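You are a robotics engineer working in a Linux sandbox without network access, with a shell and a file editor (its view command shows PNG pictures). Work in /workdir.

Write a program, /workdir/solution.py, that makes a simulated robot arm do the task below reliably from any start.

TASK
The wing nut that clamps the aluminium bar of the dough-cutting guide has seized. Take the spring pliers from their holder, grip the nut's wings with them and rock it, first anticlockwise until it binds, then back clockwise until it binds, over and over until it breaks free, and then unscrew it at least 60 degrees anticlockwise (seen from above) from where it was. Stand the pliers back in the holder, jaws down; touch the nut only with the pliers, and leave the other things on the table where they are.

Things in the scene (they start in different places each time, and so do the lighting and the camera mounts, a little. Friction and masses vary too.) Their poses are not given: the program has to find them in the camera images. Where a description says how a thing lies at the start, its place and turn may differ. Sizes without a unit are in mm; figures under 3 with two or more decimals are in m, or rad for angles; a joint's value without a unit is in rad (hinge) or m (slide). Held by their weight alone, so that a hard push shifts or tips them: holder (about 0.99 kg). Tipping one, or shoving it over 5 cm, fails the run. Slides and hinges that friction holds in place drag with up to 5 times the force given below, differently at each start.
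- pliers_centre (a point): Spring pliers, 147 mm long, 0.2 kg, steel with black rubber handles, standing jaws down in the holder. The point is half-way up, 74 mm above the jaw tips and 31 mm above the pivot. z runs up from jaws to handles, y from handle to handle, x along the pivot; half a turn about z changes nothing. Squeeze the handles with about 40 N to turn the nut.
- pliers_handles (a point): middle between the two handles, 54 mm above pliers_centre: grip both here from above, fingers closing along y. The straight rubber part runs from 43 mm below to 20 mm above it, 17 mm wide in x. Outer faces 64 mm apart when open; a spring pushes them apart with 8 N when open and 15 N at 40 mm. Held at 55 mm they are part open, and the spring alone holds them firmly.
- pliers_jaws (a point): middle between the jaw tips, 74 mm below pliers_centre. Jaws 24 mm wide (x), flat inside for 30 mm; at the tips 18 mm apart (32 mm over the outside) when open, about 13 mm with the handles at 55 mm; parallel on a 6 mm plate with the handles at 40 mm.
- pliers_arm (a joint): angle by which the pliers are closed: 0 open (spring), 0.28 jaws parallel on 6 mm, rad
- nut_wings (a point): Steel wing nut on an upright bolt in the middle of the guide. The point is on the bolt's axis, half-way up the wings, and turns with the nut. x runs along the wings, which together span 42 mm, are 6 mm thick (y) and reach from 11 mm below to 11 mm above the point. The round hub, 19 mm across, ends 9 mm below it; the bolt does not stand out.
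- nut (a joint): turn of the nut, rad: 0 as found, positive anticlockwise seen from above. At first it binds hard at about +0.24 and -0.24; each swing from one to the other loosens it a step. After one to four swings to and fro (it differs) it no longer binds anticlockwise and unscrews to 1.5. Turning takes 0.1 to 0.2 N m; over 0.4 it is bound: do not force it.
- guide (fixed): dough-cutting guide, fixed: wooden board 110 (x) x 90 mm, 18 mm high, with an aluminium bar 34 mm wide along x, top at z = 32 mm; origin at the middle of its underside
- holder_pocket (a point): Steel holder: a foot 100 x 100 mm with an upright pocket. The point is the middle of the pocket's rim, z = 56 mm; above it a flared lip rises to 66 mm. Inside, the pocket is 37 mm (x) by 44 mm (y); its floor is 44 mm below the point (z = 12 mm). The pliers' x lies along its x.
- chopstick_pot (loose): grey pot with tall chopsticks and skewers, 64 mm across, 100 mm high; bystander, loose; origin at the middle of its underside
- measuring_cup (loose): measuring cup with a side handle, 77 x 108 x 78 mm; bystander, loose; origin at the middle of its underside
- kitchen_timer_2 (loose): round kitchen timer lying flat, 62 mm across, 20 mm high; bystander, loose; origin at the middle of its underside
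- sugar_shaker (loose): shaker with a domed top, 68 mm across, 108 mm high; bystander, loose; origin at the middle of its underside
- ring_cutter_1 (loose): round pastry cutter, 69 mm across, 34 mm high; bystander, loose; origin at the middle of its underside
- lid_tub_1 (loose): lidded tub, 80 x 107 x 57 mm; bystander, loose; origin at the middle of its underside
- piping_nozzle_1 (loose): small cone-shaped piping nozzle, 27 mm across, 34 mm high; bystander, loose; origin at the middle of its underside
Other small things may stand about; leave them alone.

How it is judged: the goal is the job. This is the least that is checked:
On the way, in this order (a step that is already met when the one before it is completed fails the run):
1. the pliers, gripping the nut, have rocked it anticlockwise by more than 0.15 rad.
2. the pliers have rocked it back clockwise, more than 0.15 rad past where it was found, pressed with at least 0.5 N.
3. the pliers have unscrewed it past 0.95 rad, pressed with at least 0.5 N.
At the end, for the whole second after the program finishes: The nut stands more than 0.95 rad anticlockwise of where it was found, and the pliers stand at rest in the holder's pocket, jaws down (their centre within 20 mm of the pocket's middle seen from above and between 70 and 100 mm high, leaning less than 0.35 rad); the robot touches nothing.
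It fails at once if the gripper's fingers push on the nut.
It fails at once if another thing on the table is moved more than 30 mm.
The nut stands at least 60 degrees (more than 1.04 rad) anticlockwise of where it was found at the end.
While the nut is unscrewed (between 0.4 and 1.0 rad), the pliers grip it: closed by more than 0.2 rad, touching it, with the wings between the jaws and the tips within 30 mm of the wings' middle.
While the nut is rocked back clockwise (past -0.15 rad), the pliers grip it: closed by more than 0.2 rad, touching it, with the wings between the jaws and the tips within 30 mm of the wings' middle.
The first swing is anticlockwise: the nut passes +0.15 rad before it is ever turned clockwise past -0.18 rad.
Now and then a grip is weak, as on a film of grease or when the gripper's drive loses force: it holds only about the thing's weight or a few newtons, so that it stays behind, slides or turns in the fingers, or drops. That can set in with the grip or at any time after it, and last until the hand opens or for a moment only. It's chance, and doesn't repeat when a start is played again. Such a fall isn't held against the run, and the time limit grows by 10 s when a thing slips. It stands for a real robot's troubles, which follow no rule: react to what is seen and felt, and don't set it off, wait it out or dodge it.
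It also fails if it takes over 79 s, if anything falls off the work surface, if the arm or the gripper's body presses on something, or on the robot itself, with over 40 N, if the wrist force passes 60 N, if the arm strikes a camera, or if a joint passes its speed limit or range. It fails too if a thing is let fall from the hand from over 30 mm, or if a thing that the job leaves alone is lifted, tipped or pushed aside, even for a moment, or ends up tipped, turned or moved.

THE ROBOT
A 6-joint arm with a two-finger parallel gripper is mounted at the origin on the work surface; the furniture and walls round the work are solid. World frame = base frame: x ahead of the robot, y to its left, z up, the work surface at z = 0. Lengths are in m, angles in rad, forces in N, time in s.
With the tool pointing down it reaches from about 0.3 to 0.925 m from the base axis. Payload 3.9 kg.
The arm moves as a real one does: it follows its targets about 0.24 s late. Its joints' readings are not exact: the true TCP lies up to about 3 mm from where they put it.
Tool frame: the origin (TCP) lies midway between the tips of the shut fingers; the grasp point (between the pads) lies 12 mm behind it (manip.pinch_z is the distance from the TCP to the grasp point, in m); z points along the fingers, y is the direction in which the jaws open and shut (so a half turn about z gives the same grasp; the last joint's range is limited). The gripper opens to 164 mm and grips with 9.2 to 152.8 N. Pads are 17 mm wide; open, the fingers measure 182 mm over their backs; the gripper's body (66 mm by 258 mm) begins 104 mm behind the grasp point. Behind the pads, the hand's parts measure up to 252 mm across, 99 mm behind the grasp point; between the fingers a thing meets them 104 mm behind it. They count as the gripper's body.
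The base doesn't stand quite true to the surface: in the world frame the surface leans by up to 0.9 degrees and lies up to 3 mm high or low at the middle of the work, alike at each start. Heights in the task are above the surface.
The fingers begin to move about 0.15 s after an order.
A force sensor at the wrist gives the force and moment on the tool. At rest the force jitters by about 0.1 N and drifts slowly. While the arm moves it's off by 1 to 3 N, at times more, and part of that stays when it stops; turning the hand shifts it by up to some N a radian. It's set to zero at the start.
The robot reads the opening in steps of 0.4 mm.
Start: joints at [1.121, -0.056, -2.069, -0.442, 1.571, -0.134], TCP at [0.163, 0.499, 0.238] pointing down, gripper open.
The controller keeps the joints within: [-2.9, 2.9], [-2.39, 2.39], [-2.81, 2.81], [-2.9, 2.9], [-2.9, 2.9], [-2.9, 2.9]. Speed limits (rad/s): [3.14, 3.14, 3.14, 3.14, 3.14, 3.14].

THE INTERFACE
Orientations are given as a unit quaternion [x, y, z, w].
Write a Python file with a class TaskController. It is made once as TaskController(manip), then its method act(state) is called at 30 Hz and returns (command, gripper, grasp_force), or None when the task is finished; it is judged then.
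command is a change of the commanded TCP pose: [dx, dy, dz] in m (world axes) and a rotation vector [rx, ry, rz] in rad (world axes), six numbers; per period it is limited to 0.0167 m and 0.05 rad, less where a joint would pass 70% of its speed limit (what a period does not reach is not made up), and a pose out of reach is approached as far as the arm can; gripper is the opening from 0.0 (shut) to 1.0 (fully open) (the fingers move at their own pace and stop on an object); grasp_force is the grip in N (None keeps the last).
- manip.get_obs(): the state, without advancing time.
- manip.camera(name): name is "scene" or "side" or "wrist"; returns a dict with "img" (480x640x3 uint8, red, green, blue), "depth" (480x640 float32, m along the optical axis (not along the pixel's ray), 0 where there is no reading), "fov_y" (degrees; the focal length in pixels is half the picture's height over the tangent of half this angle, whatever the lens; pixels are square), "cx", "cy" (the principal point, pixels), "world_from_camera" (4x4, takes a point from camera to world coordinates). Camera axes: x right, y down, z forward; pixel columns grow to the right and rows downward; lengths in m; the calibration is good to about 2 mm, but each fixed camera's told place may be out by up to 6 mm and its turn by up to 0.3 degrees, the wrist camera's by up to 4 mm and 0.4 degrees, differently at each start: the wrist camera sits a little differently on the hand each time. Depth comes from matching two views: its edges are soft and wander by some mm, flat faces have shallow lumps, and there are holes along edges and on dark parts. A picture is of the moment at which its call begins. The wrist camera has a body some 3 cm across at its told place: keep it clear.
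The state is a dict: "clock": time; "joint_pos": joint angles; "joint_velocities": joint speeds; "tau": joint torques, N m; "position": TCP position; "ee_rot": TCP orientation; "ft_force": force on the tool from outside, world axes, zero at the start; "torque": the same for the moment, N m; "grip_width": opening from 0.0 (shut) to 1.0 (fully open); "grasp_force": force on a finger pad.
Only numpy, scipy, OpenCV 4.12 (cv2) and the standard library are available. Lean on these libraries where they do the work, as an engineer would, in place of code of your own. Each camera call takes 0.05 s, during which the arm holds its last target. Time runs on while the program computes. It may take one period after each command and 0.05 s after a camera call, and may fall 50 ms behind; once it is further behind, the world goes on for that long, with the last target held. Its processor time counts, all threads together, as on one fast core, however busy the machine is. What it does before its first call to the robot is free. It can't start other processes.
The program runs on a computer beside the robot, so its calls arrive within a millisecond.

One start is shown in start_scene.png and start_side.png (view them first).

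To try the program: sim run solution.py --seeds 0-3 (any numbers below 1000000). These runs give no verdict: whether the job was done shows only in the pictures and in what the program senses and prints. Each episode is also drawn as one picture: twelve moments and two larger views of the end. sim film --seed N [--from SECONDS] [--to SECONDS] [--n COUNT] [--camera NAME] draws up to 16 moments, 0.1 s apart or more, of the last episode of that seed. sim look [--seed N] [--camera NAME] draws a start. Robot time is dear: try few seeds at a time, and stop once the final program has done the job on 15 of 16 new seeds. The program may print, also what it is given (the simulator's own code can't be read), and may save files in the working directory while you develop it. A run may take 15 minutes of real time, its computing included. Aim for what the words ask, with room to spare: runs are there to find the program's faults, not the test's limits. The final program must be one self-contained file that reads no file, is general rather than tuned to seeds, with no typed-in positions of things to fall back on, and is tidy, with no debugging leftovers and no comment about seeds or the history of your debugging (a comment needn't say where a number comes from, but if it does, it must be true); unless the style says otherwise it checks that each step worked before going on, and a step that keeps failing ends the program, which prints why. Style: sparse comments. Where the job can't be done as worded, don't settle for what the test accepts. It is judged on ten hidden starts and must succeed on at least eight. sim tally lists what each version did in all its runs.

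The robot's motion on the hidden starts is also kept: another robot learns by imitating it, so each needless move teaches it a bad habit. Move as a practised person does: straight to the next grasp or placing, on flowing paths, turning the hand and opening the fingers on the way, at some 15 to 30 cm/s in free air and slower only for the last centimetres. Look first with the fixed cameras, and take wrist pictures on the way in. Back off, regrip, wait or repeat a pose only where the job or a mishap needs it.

View /workdir/start_scene.png

View /workdir/start_side.png

```bash
cd /workdir; ls -la; sim --help; sim run --help; sim film --help; sim look --help; nproc; python3 -c "import numpy, scipy, cv2; print(numpy.__version__, scipy.__version__)"; python3 -c "import matplotlib"
```

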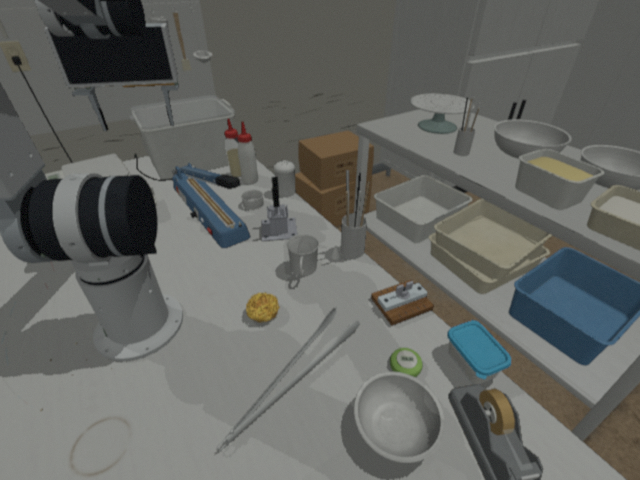

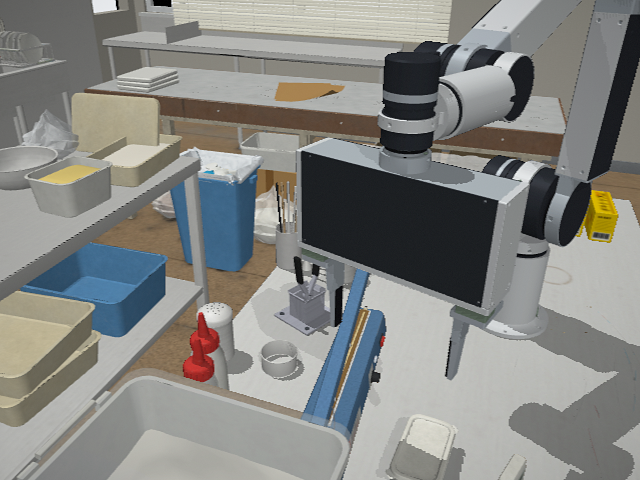

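```text
total 848
drwxr-xr-x  3 agent agent   4096 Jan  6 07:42 .
drwxr-xr-x 23 root  root    4096 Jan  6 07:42 ..
drwxr-xr-x  2 agent agent   4096 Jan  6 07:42 pics
-rw-r--r--  1 agent agent 429552 Jan  1  1970 start_scene.png
-rw-r--r--  1 agent agent 424028 Jan  1  1970 start_side.png
usage: sim [-h] {run,look,film,tally} ...

positional arguments:
  {run,look,film,tally}

options:
  -h, --help            show this help message and exit
usage: sim run [-h] [--seeds SEEDS] [--film] program

positional arguments:
  program

options:
  -h, --help     show this help message and exit
  --seeds SEEDS
  --film
usage: sim film [-h] [--seed SEED] [--from START] [--to STOP] [--n N]
                [--camera CAMERA]

options:
  -h, --help       show this help message and exit
  --seed SEED
  --from START
  --to STOP
  --n N
  --camera CAMERA
usage: sim look [-h] [--seed SEED] [--camera CAMERA]

options:
  -h, --help       show this help message and exit
  --seed SEED
  --camera CAMERA
4
2.3.5 1.16.1
Traceback (most recent call last):
  File "<string>", line 1, in <module>
    import matplotlib
ModuleNotFoundError: No module named 'matplotlib'
```

```bash
cd /workdir; mkdir -p dev data; cat > dev/grab.py <<'E'
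import numpy as np, pickle, os, time
class TaskController:
    def __init__(s, manip):
        s.m=manip
        print([a for a in dir(manip) if not a.startswith('_')], manip.pinch_z)
    def act(s, st):
        d={n:s.m.camera(n) for n in ('scene','side','wrist')}
        d['st']=st
        k=len([f for f in os.listdir('/workdir/data') if f.startswith('start')])
        pickle.dump(d,open('/workdir/data/start_%d_%d.pkl'%(k,os.getpid()),'wb'))
        print(k,os.getpid(),st)
        for n in ('scene','side','wrist'):
            print(n,{k:v for k,v in d[n].items() if k not in('img','depth')})
        return None
E
sim run dev/grab.py --seeds 0-5; ls data pics
```

```text
seed 0: ran (1.45 s)
  peaks (forces smoothed over 0.04 s; joint_speed as a share of its limit): {'wrist_N': 0.05, 'joint_speed': 0.0}
  printed:
    ['MotionError', 'camera', 'get_obs', 'pinch_z'] 0.0115
    1 888 {'clock': 0.0, 'joint_pos': array([ 1.12077092, -0.05624603, -2.06949042, -0.44136778,  1.57079679,
           -0.13427146]), 'joint_velocities': array([ 4.73007991e-04, -8.08893194e-04, -1.35586762e-03, -6.83630929e-04,
           -7.63065663e-04, -1.18688615e-05]), 'tau': array([ 1.54354885e-01, -3.11685691e+01,  2.95232335e+01, -7.80572744e+00,
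            1.93560124e-02,  5.73203269e-03]), 'position': array([0.16290862, 0.4986775 , 0.2380538 ]), 'ee_rot': array([ 8.09485286e-01,  5.87139916e-01, -4.75868631e-04,  2.55547915e-04]), 'ft_force': array([0., 0., 0.]), 'torque': array([-5.19305724e-05, -7.30679744e-04,  4.41995776e-04]), 'grasp_force': 0.0, 'grip_width': 0.9994879921979763}
    scene {'fov_y': 67.67602037614117, 'cx': 326.60164916235254, 'cy': 233.98271467549924, 'world_from_camera': array([[ 0.83610096, -0.34723925,  0.42468822,  0.06796004],
           [-0.5481109 , -0.49693139,  0.67278052, -0.62705795],
           [-0.02257489, -0.79528868, -0.60581044,  0.61310766],
           [ 0.        ,  0.        ,  0.        ,  1.        ]])}
    side {'fov_y': 46.11424758995182, 'cx': 323.1134540285477, 'cy': 233.4879514506395, 'world_from_camera': array([[-0.95334503, -0.11921128,  0.27734801,  0.06037111],
           [-0.30132662,  0.43151994, -0.85028984,  1.07001181],
           [-0.01831705, -0.89419193, -0.44730893,  0.70222651],
           [ 0.        ,  0.        ,  0.        ,  1.        ]])}
    wrist {'fov_y': 51.5110211887306, 'cx': 323.31605761496894, 'cy': 242.18666401603966, 'world_from_camera': array([[ 9.50803540e-01, -3.03046758e-01, -6.43062205e-02,
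             1.79116510e-01],
           [-3.09794021e-01, -9.30454569e-01, -1.95657764e-01,
             5.68575687e-01],
           [-5.40565590e-04,  2.05953777e-01, -9.78561572e-01,
             4.69289315e-01],
           [ 0.00000000e+00,  0.00000000e+00,  0.00000000e+00,
             1.00000000e+00]])}
seed 1: ran (1.45 s)
  peaks (forces smoothed over 0.04 s; joint_speed as a share of its limit): {'wrist_N': 0.05, 'joint_speed': 0.0}
  printed:
    ['MotionError', 'camera', 'get_obs', 'pinch_z'] 0.0115
    2 887 {'clock': 0.0, 'joint_pos': array([ 1.1208042 , -0.05621552, -2.06953683, -0.44140091,  1.57080619,
           -0.13418342]), 'joint_velocities': array([-0.0003834 , -0.00020519, -0.00117321, -0.00021975,  0.00162004,
            0.00106872]), 'tau': array([ 1.57421512e-01, -3.11871130e+01,  2.95302326e+01, -7.80362732e+00,
            3.49828601e-02,  1.32444297e-02]), 'position': array([0.16288413, 0.49867318, 0.23802008]), 'ee_rot': array([ 8.09501350e-01,  5.87117746e-01, -4.97362871e-04,  2.61804128e-04]), 'ft_force': array([0., 0., 0.]), 'torque': array([0.00846899, 0.00564567, 0.00319121]), 'grasp_force': 0.0, 'grip_width': 0.9994879921979763}
    scene {'fov_y': 67.67602037614117, 'cx': 326.60164916235254, 'cy': 233.98271467549924, 'world_from_camera': array([[ 0.83469633, -0.3306872 ,  0.44037259,  0.08411679],
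           [-0.55070853, -0.50334753,  0.66585388, -0.60867553],
           [ 0.0014711 , -0.79830272, -0.60225459,  0.61587841],
           [ 0.        ,  0.        ,  0.        ,  1.        ]])}
    side {'fov_y': 46.11424758995182, 'cx': 323.1134540285477, 'cy': 233.4879514506395, 'world_from_camera': array([[-0.95846965, -0.12195127,  0.25780577,  0.07783072],
           [-0.28492783,  0.4485507 , -0.84712361,  1.07498278],
           [-0.01233116, -0.88539831, -0.46466954,  0.72552596],
           [ 0.        ,  0.        ,  0.        ,  1.        ]])}
    wrist {'fov_y': 51.5110211887306, 'cx': 323.31605761496894, 'cy': 242.18666401603966, 'world_from_camera': array([[ 9.50803540e-01, -3.03046758e-01, -6.43062205e-02,
             1.79108180e-01],
           [-3.09794021e-01, -9.30454569e-01, -1.95657764e-01,
             5.68579594e-01],
           [-5.40565590e-04,  2.05953777e-01, -9.78561572e-01,
             4.69284912e-01],
           [ 0.00000000e+00,  0.00000000e+00,  0.00000000e+00,
             1.00000000e+00]])}
seed 2: ran (1.45 s)
  peaks (forces smoothed over 0.04 s; joint_speed as a share of its limit): {'wrist_N': 0.05, 'joint_speed': 0.0}
  printed:
    ['MotionError', 'camera', 'get_obs', 'pinch_z'] 0.0115
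    3 889 {'clock': 0.0, 'joint_pos': array([ 1.120849  , -0.05621439, -2.06951543, -0.44137088,  1.57076998,
           -0.13415672]), 'joint_velocities': array([-0.00053783, -0.0009784 ,  0.00067187,  0.00027862,  0.00101997,
           -0.0009225 ]), 'tau': array([ 1.54405687e-01, -3.11995784e+01,  2.95226809e+01, -7.80600935e+00,
            2.06391862e-02, -1.01111348e-02]), 'position': array([0.162872  , 0.4986762 , 0.23802445]), 'ee_rot': array([ 8.09496030e-01,  5.87125077e-01, -4.93076777e-04,  2.80078931e-04]), 'ft_force': array([0., 0., 0.]), 'torque': array([-0.00013001,  0.00123036,  0.00092781]), 'grasp_force': 0.0, 'grip_width': 0.9994879921979763}
    scene {'fov_y': 67.67602037614117, 'cx': 326.60164916235254, 'cy': 233.98271467549924, 'world_from_camera': array([[ 0.84024841, -0.32711609,  0.43240916,  0.0632498 ],
           [-0.54215044, -0.5178425 ,  0.66174924, -0.62736554],
           [ 0.00745102, -0.79046456, -0.61246246,  0.62167482],
           [ 0.        ,  0.        ,  0.        ,  1.        ]])}
    side {'fov_y': 46.11424758995182, 'cx': 323.1134540285477, 'cy': 233.4879514506395, 'world_from_camera': array([[-0.95234718, -0.11576171,  0.28219509,  0.08293566],
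           [-0.3036778 ,  0.44642892, -0.84171314,  1.06993448],
           [-0.02854189, -0.88729952, -0.46030959,  0.72063542],
           [ 0.        ,  0.        ,  0.        ,  1.        ]])}
    wrist {'fov_y': 51.5110211887306, 'cx': 323.31605761496894, 'cy': 242.18666401603966, 'world_from_camera': array([[ 9.50803540e-01, -3.03046758e-01, -6.43062205e-02,
             1.79100870e-01],
           [-3.09794021e-01, -9.30454569e-01, -1.95657764e-01,
             5.68583065e-01],
           [-5.40565590e-04,  2.05953777e-01, -9.78561572e-01,
             4.69281072e-01],
           [ 0.00000000e+00,  0.00000000e+00,  0.00000000e+00,
             1.00000000e+00]])}
seed 3: ran (1.45 s)
  peaks (forces smoothed over 0.04 s; joint_speed as a share of its limit): {'wrist_N': 0.05, 'joint_speed': 0.0}
  printed:
    ['MotionError', 'camera', 'get_obs', 'pinch_z'] 0.0115
    0 891 {'clock': 0.0, 'joint_pos': array([ 1.12081672, -0.05622037, -2.06954867, -0.44137466,  1.57085099,
           -0.13420096]), 'joint_velocities': array([-7.41785996e-04,  1.95273959e-04,  1.98625185e-05,  5.25146407e-04,
            2.49094375e-05, -6.31667564e-04]), 'tau': array([ 1.42569756e-01, -3.12205215e+01,  2.95194950e+01, -7.79014403e+00,
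            2.73123898e-02, -1.95252807e-03]), 'position': array([0.1628598 , 0.49866922, 0.23801033]), 'ee_rot': array([ 8.09492527e-01,  5.87129894e-01, -5.22603699e-04,  2.49943860e-04]), 'ft_force': array([0., 0., 0.]), 'torque': array([-0.00666717,  0.00104426,  0.00508255]), 'grasp_force': 0.0, 'grip_width': 0.9994879921979763}
    scene {'fov_y': 67.67602037614117, 'cx': 326.60164916235254, 'cy': 233.98271467549924, 'world_from_camera': array([[ 0.85915714, -0.2899861 ,  0.42161247,  0.07278012],
           [-0.51105135, -0.52810318,  0.67818401, -0.61569321],
           [ 0.02599095, -0.79813226, -0.6019214 ,  0.62599953],
           [ 0.        ,  0.        ,  0.        ,  1.        ]])}
    side {'fov_y': 46.11424758995182, 'cx': 323.1134540285477, 'cy': 233.4879514506395, 'world_from_camera': array([[-0.94186279, -0.17235484,  0.2884238 ,  0.05990603],
           [-0.33540597,  0.43136668, -0.83751157,  1.06748073],
           [ 0.01993275, -0.88556005, -0.46409707,  0.71720817],
           [ 0.        ,  0.        ,  0.        ,  1.        ]])}
    wrist {'fov_y': 51.5110211887306, 'cx': 323.31605761496894, 'cy': 242.18666401603966, 'world_from_camera': array([[ 9.50803540e-01, -3.03046758e-01, -6.43062205e-02,
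             1.79113019e-01],
           [-3.09794021e-01, -9.30454569e-01, -1.95657764e-01,
             5.68580213e-01],
           [-5.40565590e-04,  2.05953777e-01, -9.78561572e-01,
             4.69286561e-01],
           [ 0.00000000e+00,  0.00000000e+00,  0.00000000e+00,
             1.00000000e+00]])}
seed 4: ran (1.45 s)
  peaks (forces smoothed over 0.04 s; joint_speed as a share of its limit): {'wrist_N': 0.05, 'joint_speed': 0.0}
  printed:
    ['MotionError', 'camera', 'get_obs', 'pinch_z'] 0.0115
    5 929 {'clock': 0.0, 'joint_pos': array([ 1.12081204, -0.05621412, -2.06952483, -0.44134798,  1.57081314,
           -0.13420323]), 'joint_velocities': array([-0.00028163, -0.00013024, -0.00046792, -0.000721  , -0.00030204,
            0.00028272]), 'tau': array([ 1.51939468e-01, -3.12105506e+01,  2.95194317e+01, -7.80040139e+00,
            7.99230073e-03, -7.66308656e-03]), 'position': array([0.16287364, 0.49866572, 0.23801411]), 'ee_rot': array([ 8.09493225e-01,  5.87128928e-01, -5.17647148e-04,  2.68764690e-04]), 'ft_force': array([0., 0., 0.]), 'torque': array([ 0.0011827 , -0.00221205,  0.01035131]), 'grasp_force': 0.0, 'grip_width': 0.9994879921979763}
    scene {'fov_y': 67.67602037614117, 'cx': 326.60164916235254, 'cy': 233.98271467549924, 'world_from_camera': array([[ 0.8357367 , -0.34335778,  0.42854358,  0.07920764],
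           [-0.54908827, -0.53218964,  0.64441932, -0.60489376],
           [ 0.00680007, -0.77387313, -0.63330415,  0.63751111],
           [ 0.        ,  0.        ,  0.        ,  1.        ]])}
    side {'fov_y': 46.11424758995182, 'cx': 323.1134540285477, 'cy': 233.4879514506395, 'world_from_camera': array([[-0.94504036, -0.16297585,  0.28343885,  0.06684503],
           [-0.32642353,  0.42096035, -0.84630967,  1.07625271],
           [ 0.01861152, -0.89231791, -0.45102367,  0.7260312 ],
           [ 0.        ,  0.        ,  0.        ,  1.        ]])}
    wrist {'fov_y': 51.5110211887306, 'cx': 323.31605761496894, 'cy': 242.18666401603966, 'world_from_camera': array([[ 9.50803540e-01, -3.03046758e-01, -6.43062205e-02,
             1.79106466e-01],
           [-3.09794021e-01, -9.30454569e-01, -1.95657764e-01,
             5.68578882e-01],
           [-5.40565590e-04,  2.05953777e-01, -9.78561572e-01,
             4.69284484e-01],
           [ 0.00000000e+00,  0.00000000e+00,  0.00000000e+00,
             1.00000000e+00]])}
seed 5: ran (1.45 s)
  peaks (forces smoothed over 0.04 s; joint_speed as a share of its limit): {'wrist_N': 0.05, 'joint_speed': 0.0}
  printed:
    ['MotionError', 'camera', 'get_obs', 'pinch_z'] 0.0115
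    4 932 {'clock': 0.0, 'joint_pos': array([ 1.12081923, -0.05624941, -2.06953348, -0.44142542,  1.57081946,
           -0.13424505]), 'joint_velocities': array([ 1.90237779e-04,  8.83516772e-04, -7.19438086e-04, -1.27355056e-03,
            6.51247817e-04, -3.13407034e-05]), 'tau': array([ 1.53338262e-01, -3.12364690e+01,  2.95052674e+01, -7.79388347e+00,
            4.19680534e-03,  6.65916993e-03]), 'position': array([0.16287744, 0.4986866 , 0.23804497]), 'ee_rot': array([ 8.09478864e-01,  5.87148777e-01, -4.73313273e-04,  2.41329372e-04]), 'ft_force': array([0., 0., 0.]), 'torque': array([-0.009962  , -0.00350375, -0.0008499 ]), 'grasp_force': 0.0, 'grip_width': 0.9994879921979763}
    scene {'fov_y': 67.67602037614117, 'cx': 326.60164916235254, 'cy': 233.98271467549924, 'world_from_camera': array([[ 0.8217926 , -0.33824625,  0.45852632,  0.07485594],
           [-0.56973614, -0.47707945,  0.66917556, -0.59939933],
           [-0.00759264, -0.81116255, -0.58477147,  0.61443558],
           [ 0.        ,  0.        ,  0.        ,  1.        ]])}
    side {'fov_y': 46.11424758995182, 'cx': 323.1134540285477, 'cy': 233.4879514506395, 'world_from_camera': array([[-0.95802529, -0.11203545,  0.2638856 ,  0.08886093],
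           [-0.28555755,  0.45443188, -0.84377044,  1.06480129],
           [-0.02538583, -0.88370794, -0.4673498 ,  0.71145516],
           [ 0.        ,  0.        ,  0.        ,  1.        ]])}
    wrist {'fov_y': 51.5110211887306, 'cx': 323.31605761496894, 'cy': 242.18666401603966, 'world_from_camera': array([[ 9.50803540e-01, -3.03046758e-01, -6.43062205e-02,
             1.79106585e-01],
           [-3.09794021e-01, -9.30454569e-01, -1.95657764e-01,
             5.68581131e-01],
           [-5.40565590e-04,  2.05953777e-01, -9.78561572e-01,
             4.69283828e-01],
           [ 0.00000000e+00,  0.00000000e+00,  0.00000000e+00,
             1.00000000e+00]])}
6 run
data:
start_0_891.pkl
start_1_888.pkl
start_2_887.pkl
start_3_889.pkl
start_4_932.pkl
start_5_929.pkl

pics:
```

```bash
cd /workdir; cd data; mv start_1_888.pkl s0.pkl; mv start_2_887.pkl s1.pkl; mv start_3_889.pkl s2.pkl; mv start_0_891.pkl s3.pkl; mv start_5_929.pkl s4.pkl; mv start_4_932.pkl s5.pkl; cd ..
cat > dev/u.py <<'E'
import numpy as np, pickle, cv2
def load(n): return pickle.load(open('/workdir/data/%s.pkl'%n,'rb'))
def cloud(c):
    d=c['depth']; f=240/np.tan(np.radians(c['fov_y'])/2)
    v,u=np.mgrid[:480,:640]
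    P=np.stack([(u-c['cx'])/f*d,(v-c['cy'])/f*d,d],-1)
    T=c['world_from_camera']; return P@T[:3,:3].T+T[:3,3], d>0
def hm(c,lo=-.01,hi=.17):
    P,ok=cloud(c); im=cv2.applyColorMap((np.clip((P[...,2]-lo)/(hi-lo),0,1)*255).astype('u1'),cv2.COLORMAP_TURBO); im[~ok]=0; return im
def bgr(c): return c['img'][...,::-1].copy()
def top(c,x0=0,x1=.9,y0=-.5,y1=.7,r=.002):
    P,ok=cloud(c); ok&=(P[...,2]<.25)&(P[...,2]>-.03)&(P[...,0]>x0)&(P[...,0]<x1)&(P[...,1]>y0)&(P[...,1]<y1)
    p=P[ok]; col=bgr(c)[ok]; o=np.argsort(p[:,2]); p=p[o]; col=col[o]
    H,W=int((x1-x0)/r)+1,int((y1-y0)/r)+1
    i=((x1-p[:,0])/r).astype(int); j=((y1-p[:,1])/r).astype(int)
    a=np.zeros((H,W,3),'u1'); a[i,j]=col
    b=np.zeros((H,W,3),'u1'); b[i,j]=cv2.applyColorMap((np.clip((p[:,2]+.01)/.18,0,1)*255).astype('u1')[:,None],cv2.COLORMAP_TURBO)[:,0]
    return a,b
E
cd dev; python3 -c "
from u import *
D=[load('s%d'%i) for i in range(6)]
for n in ('scene','side'):
  cv2.imwrite('../pics/%s.png'%n,np.vstack([np.hstack([bgr(d[n]) for d in D[k:k+3]]) for k in (0,3)]))
d=D[0]
cv2.imwrite('../pics/d.png',np.vstack([np.hstack([f(d[n]) for n in ('scene','side','wrist')]) for f in (bgr,hm)]))
"
```

View /workdir/pics/scene.png

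View /workdir/pics/side.png

View /workdir/pics/d.png

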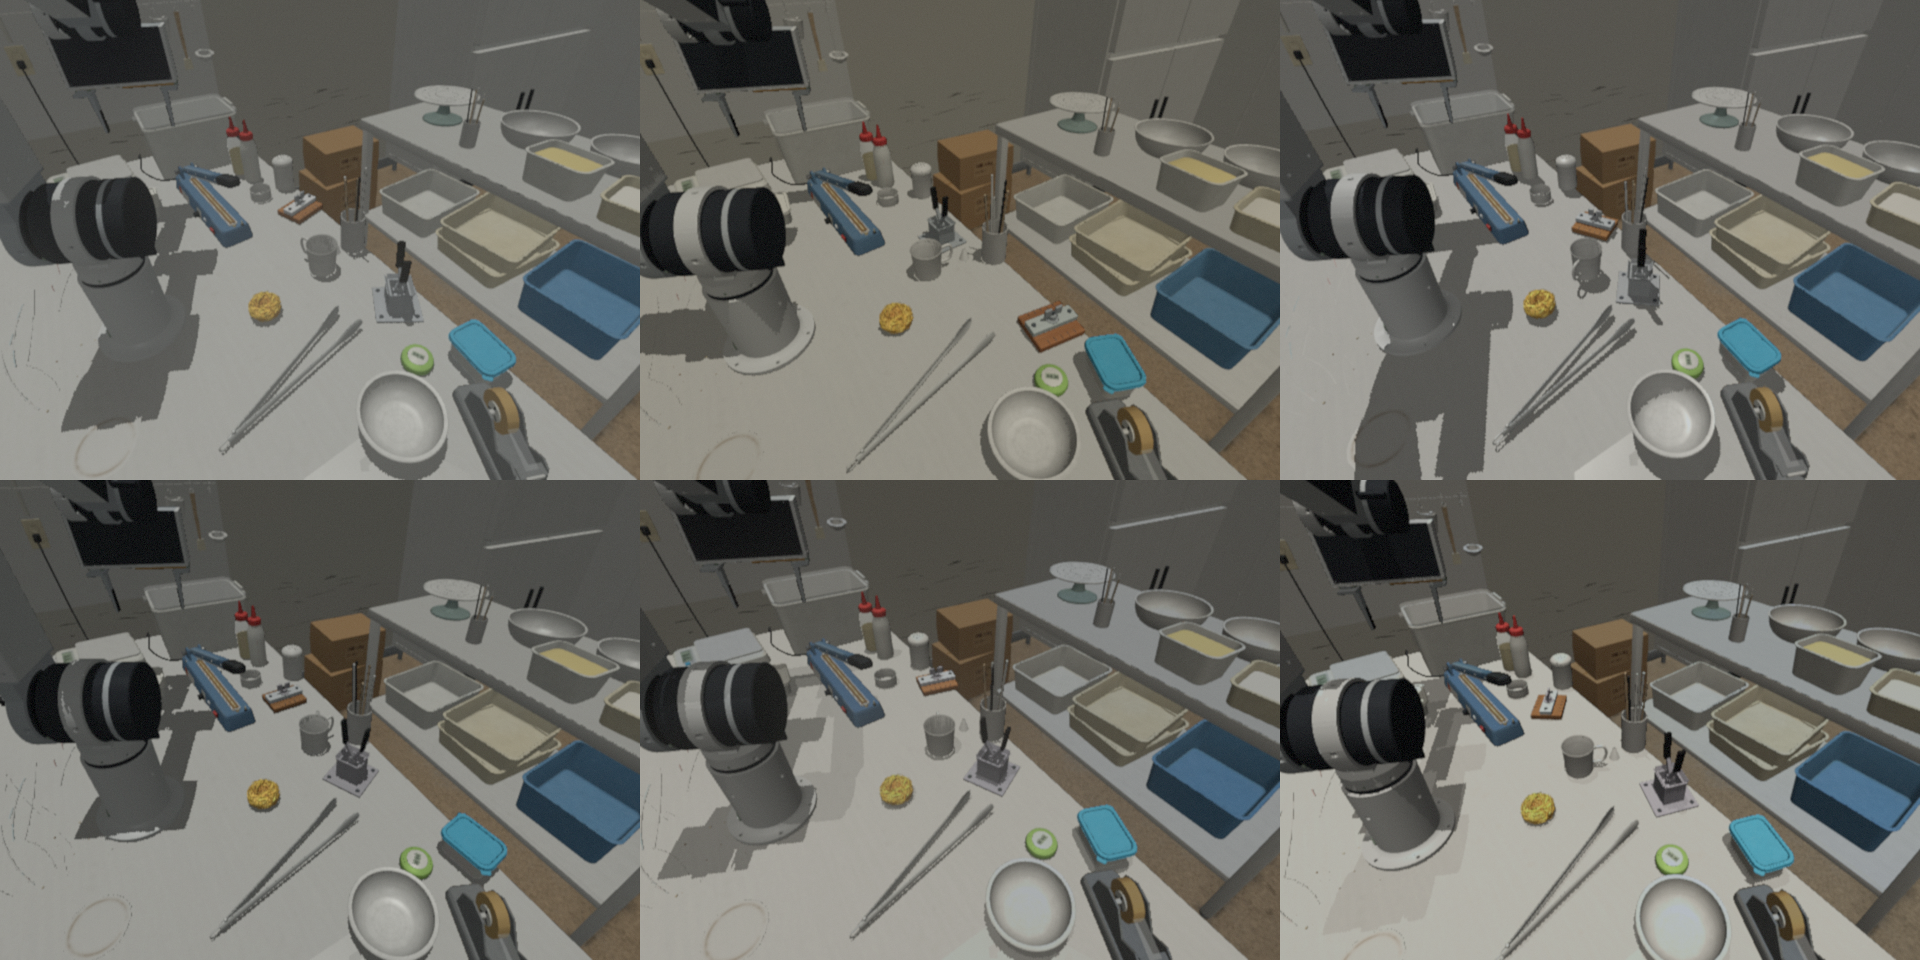

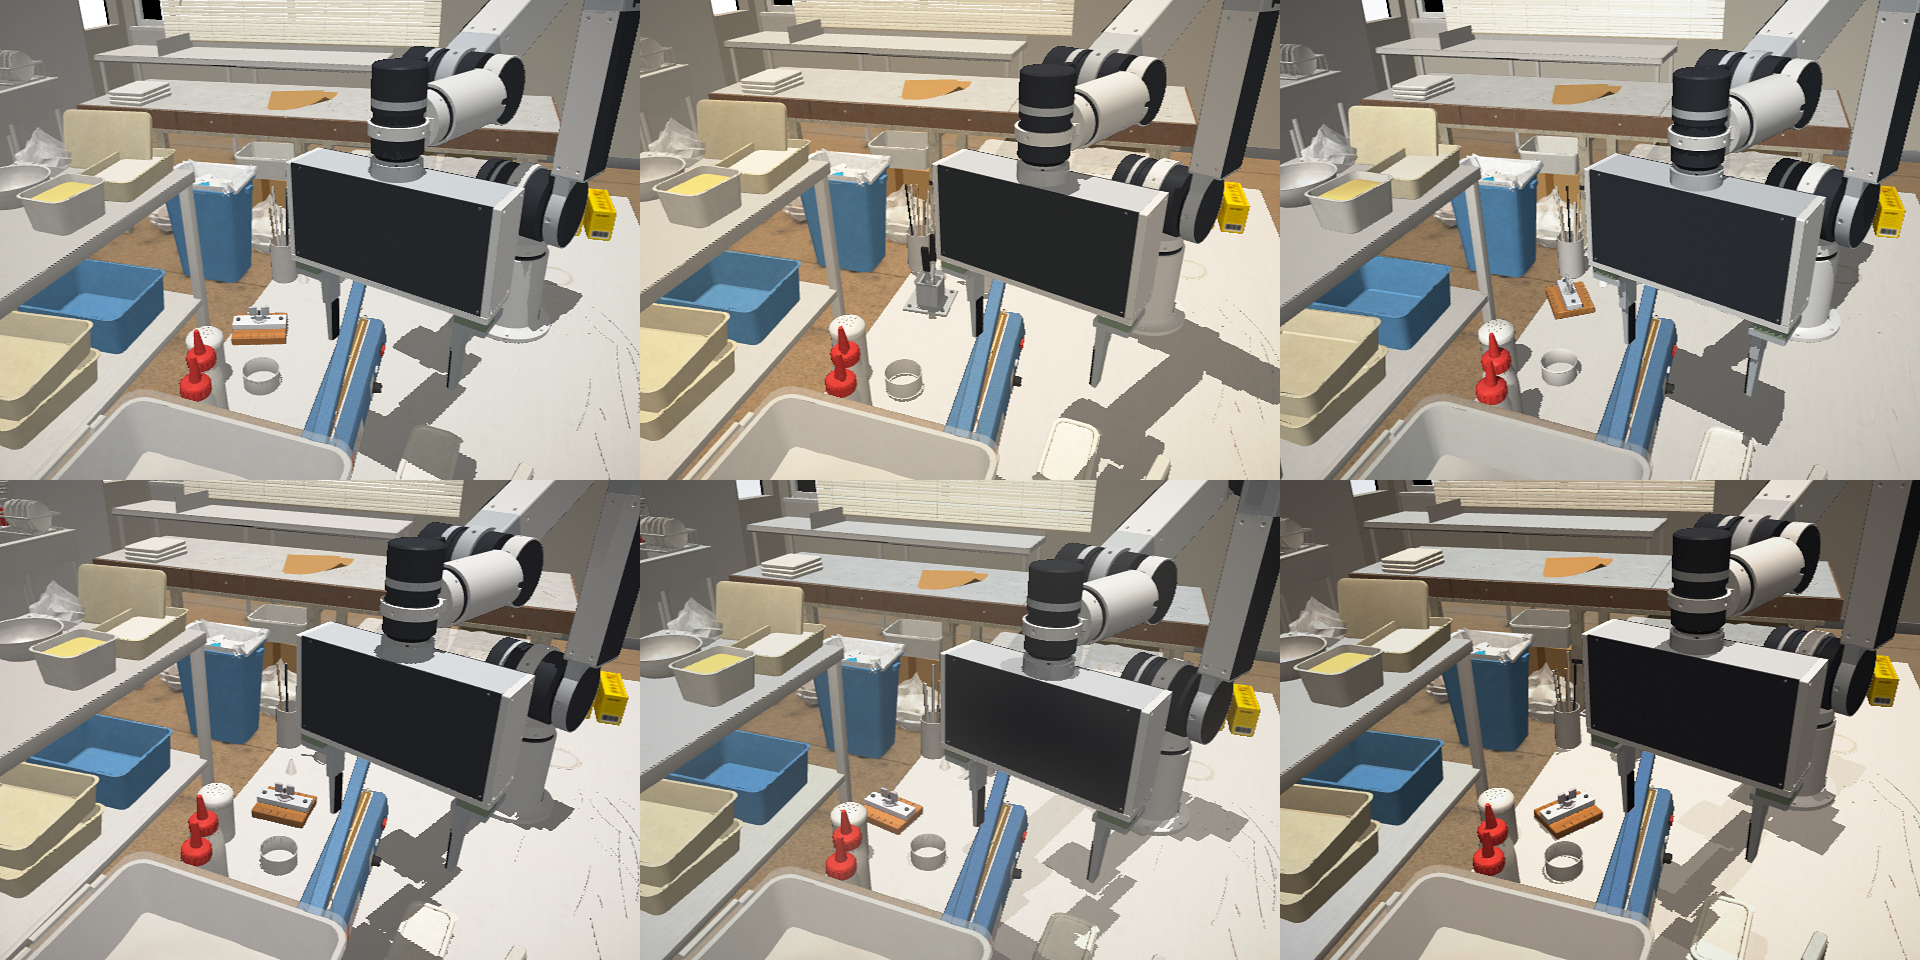

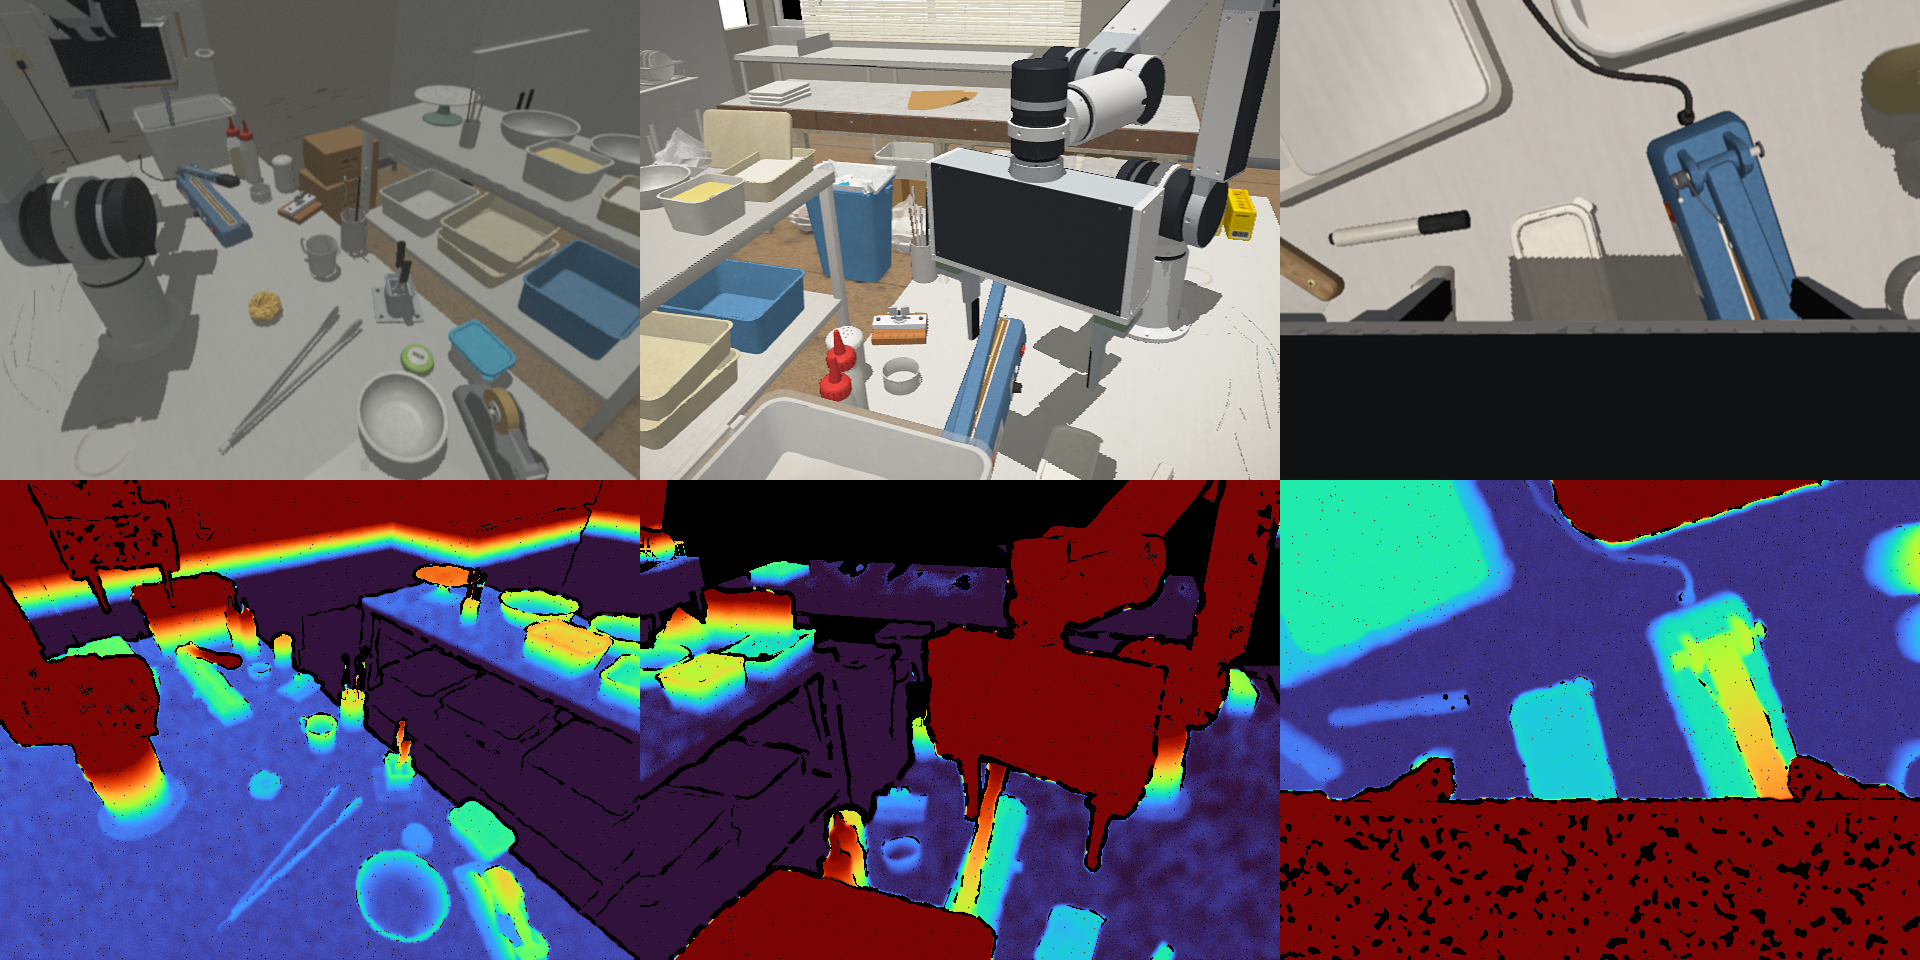

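```bash
cd /workdir/dev; python3 -c "
from u import *
from scipy.spatial.transform import Rotation as R
D=[load('s%d'%i) for i in range(6)]
cv2.imwrite('../pics/d.png',np.vstack([np.hstack([np.vstack(top(d['scene'],.15,.75,-.45,.65,.002)) for d in D[k:k+3]]) for k in (0,3)]))
d=D[0];st=d['st'];T=np.eye(4);T[:3,:3]=R.from_quat(st['ee_rot']).as_matrix();T[:3,3]=st['position']
print(T);print(np.linalg.inv(T)@d['wrist']['world_from_camera'])
for d in D:
  for n in ('scene','side','wrist'):
    P,ok=cloud(d[n]); p=P[ok&(abs(P[...,2])<.02)&(P[...,0]<.55)&(P[...,0]>-.1)&(abs(P[...,1])<.7)]
    A=np.c_[p[:,:2]-[.45,.1],np.ones(len(p))];w=np.ones(len(p),bool)
    for t in (.01,.005,.004,.003,.003):
      c=np.linalg.lstsq(A[w],p[w,2],rcond=None)[0];w=abs(A@c-p[:,2])<t
    print(n,c.round(4),np.std((A@c-p[:,2])[w]).round(4))
"
```

View /workdir/pics/d.png

```text
[[ 3.10532986e-01  9.50562488e-01 -4.70332548e-04  1.62908620e-01]
 [ 9.50562002e-01 -3.10533308e-01 -9.72527489e-04  4.98677504e-01]
 [-1.07050207e-03 -1.45078383e-04 -9.99999416e-01  2.38053803e-01]
 [ 0.00000000e+00  0.00000000e+00  0.00000000e+00  1.00000000e+00]]
[[ 7.78016445e-04 -9.78781246e-01 -2.04906486e-01  7.12281028e-02]
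 [ 9.99999619e-01  8.42375418e-04 -2.26860127e-04 -6.33264864e-03]
 [ 3.94654625e-04 -2.04906232e-01  9.78781528e-01 -2.31310978e-01]
 [ 0.00000000e+00  0.00000000e+00  0.00000000e+00  1.00000000e+00]]
scene [0.0022 0.0065 0.0081] 0.0013
side [ 0.0018  0.0025 -0.0049] 0.0015
wrist [ 0.0016 -0.001  -0.0012] 0.0009
scene [0.0069 0.005  0.0043] 0.0013
side [0.0039 0.0012 0.0002] 0.0015
wrist [ 0.0052 -0.0027  0.0009] 0.001
scene [0.0074 0.0066 0.0041] 0.0013
side [ 0.0092  0.0068 -0.002 ] 0.0015
wrist [ 0.0098 -0.0022  0.0026] 0.0009
scene [ 0.0081 -0.0011 -0.0007] 0.0014
side [ 0.0063 -0.0033  0.0083] 0.0015
wrist [ 0.0036 -0.0023 -0.0003] 0.0009
scene [0.0035 0.0011 0.0035] 0.0013
side [ 0.0025  0.0039 -0.0052] 0.0015
wrist [ 0.0053 -0.0026 -0.0031] 0.001
scene [ 0.0048 -0.0001  0.0019] 0.0013
side [0.0074 0.0017 0.0012] 0.0015
wrist [ 0.0075 -0.0015 -0.0028] 0.001
```

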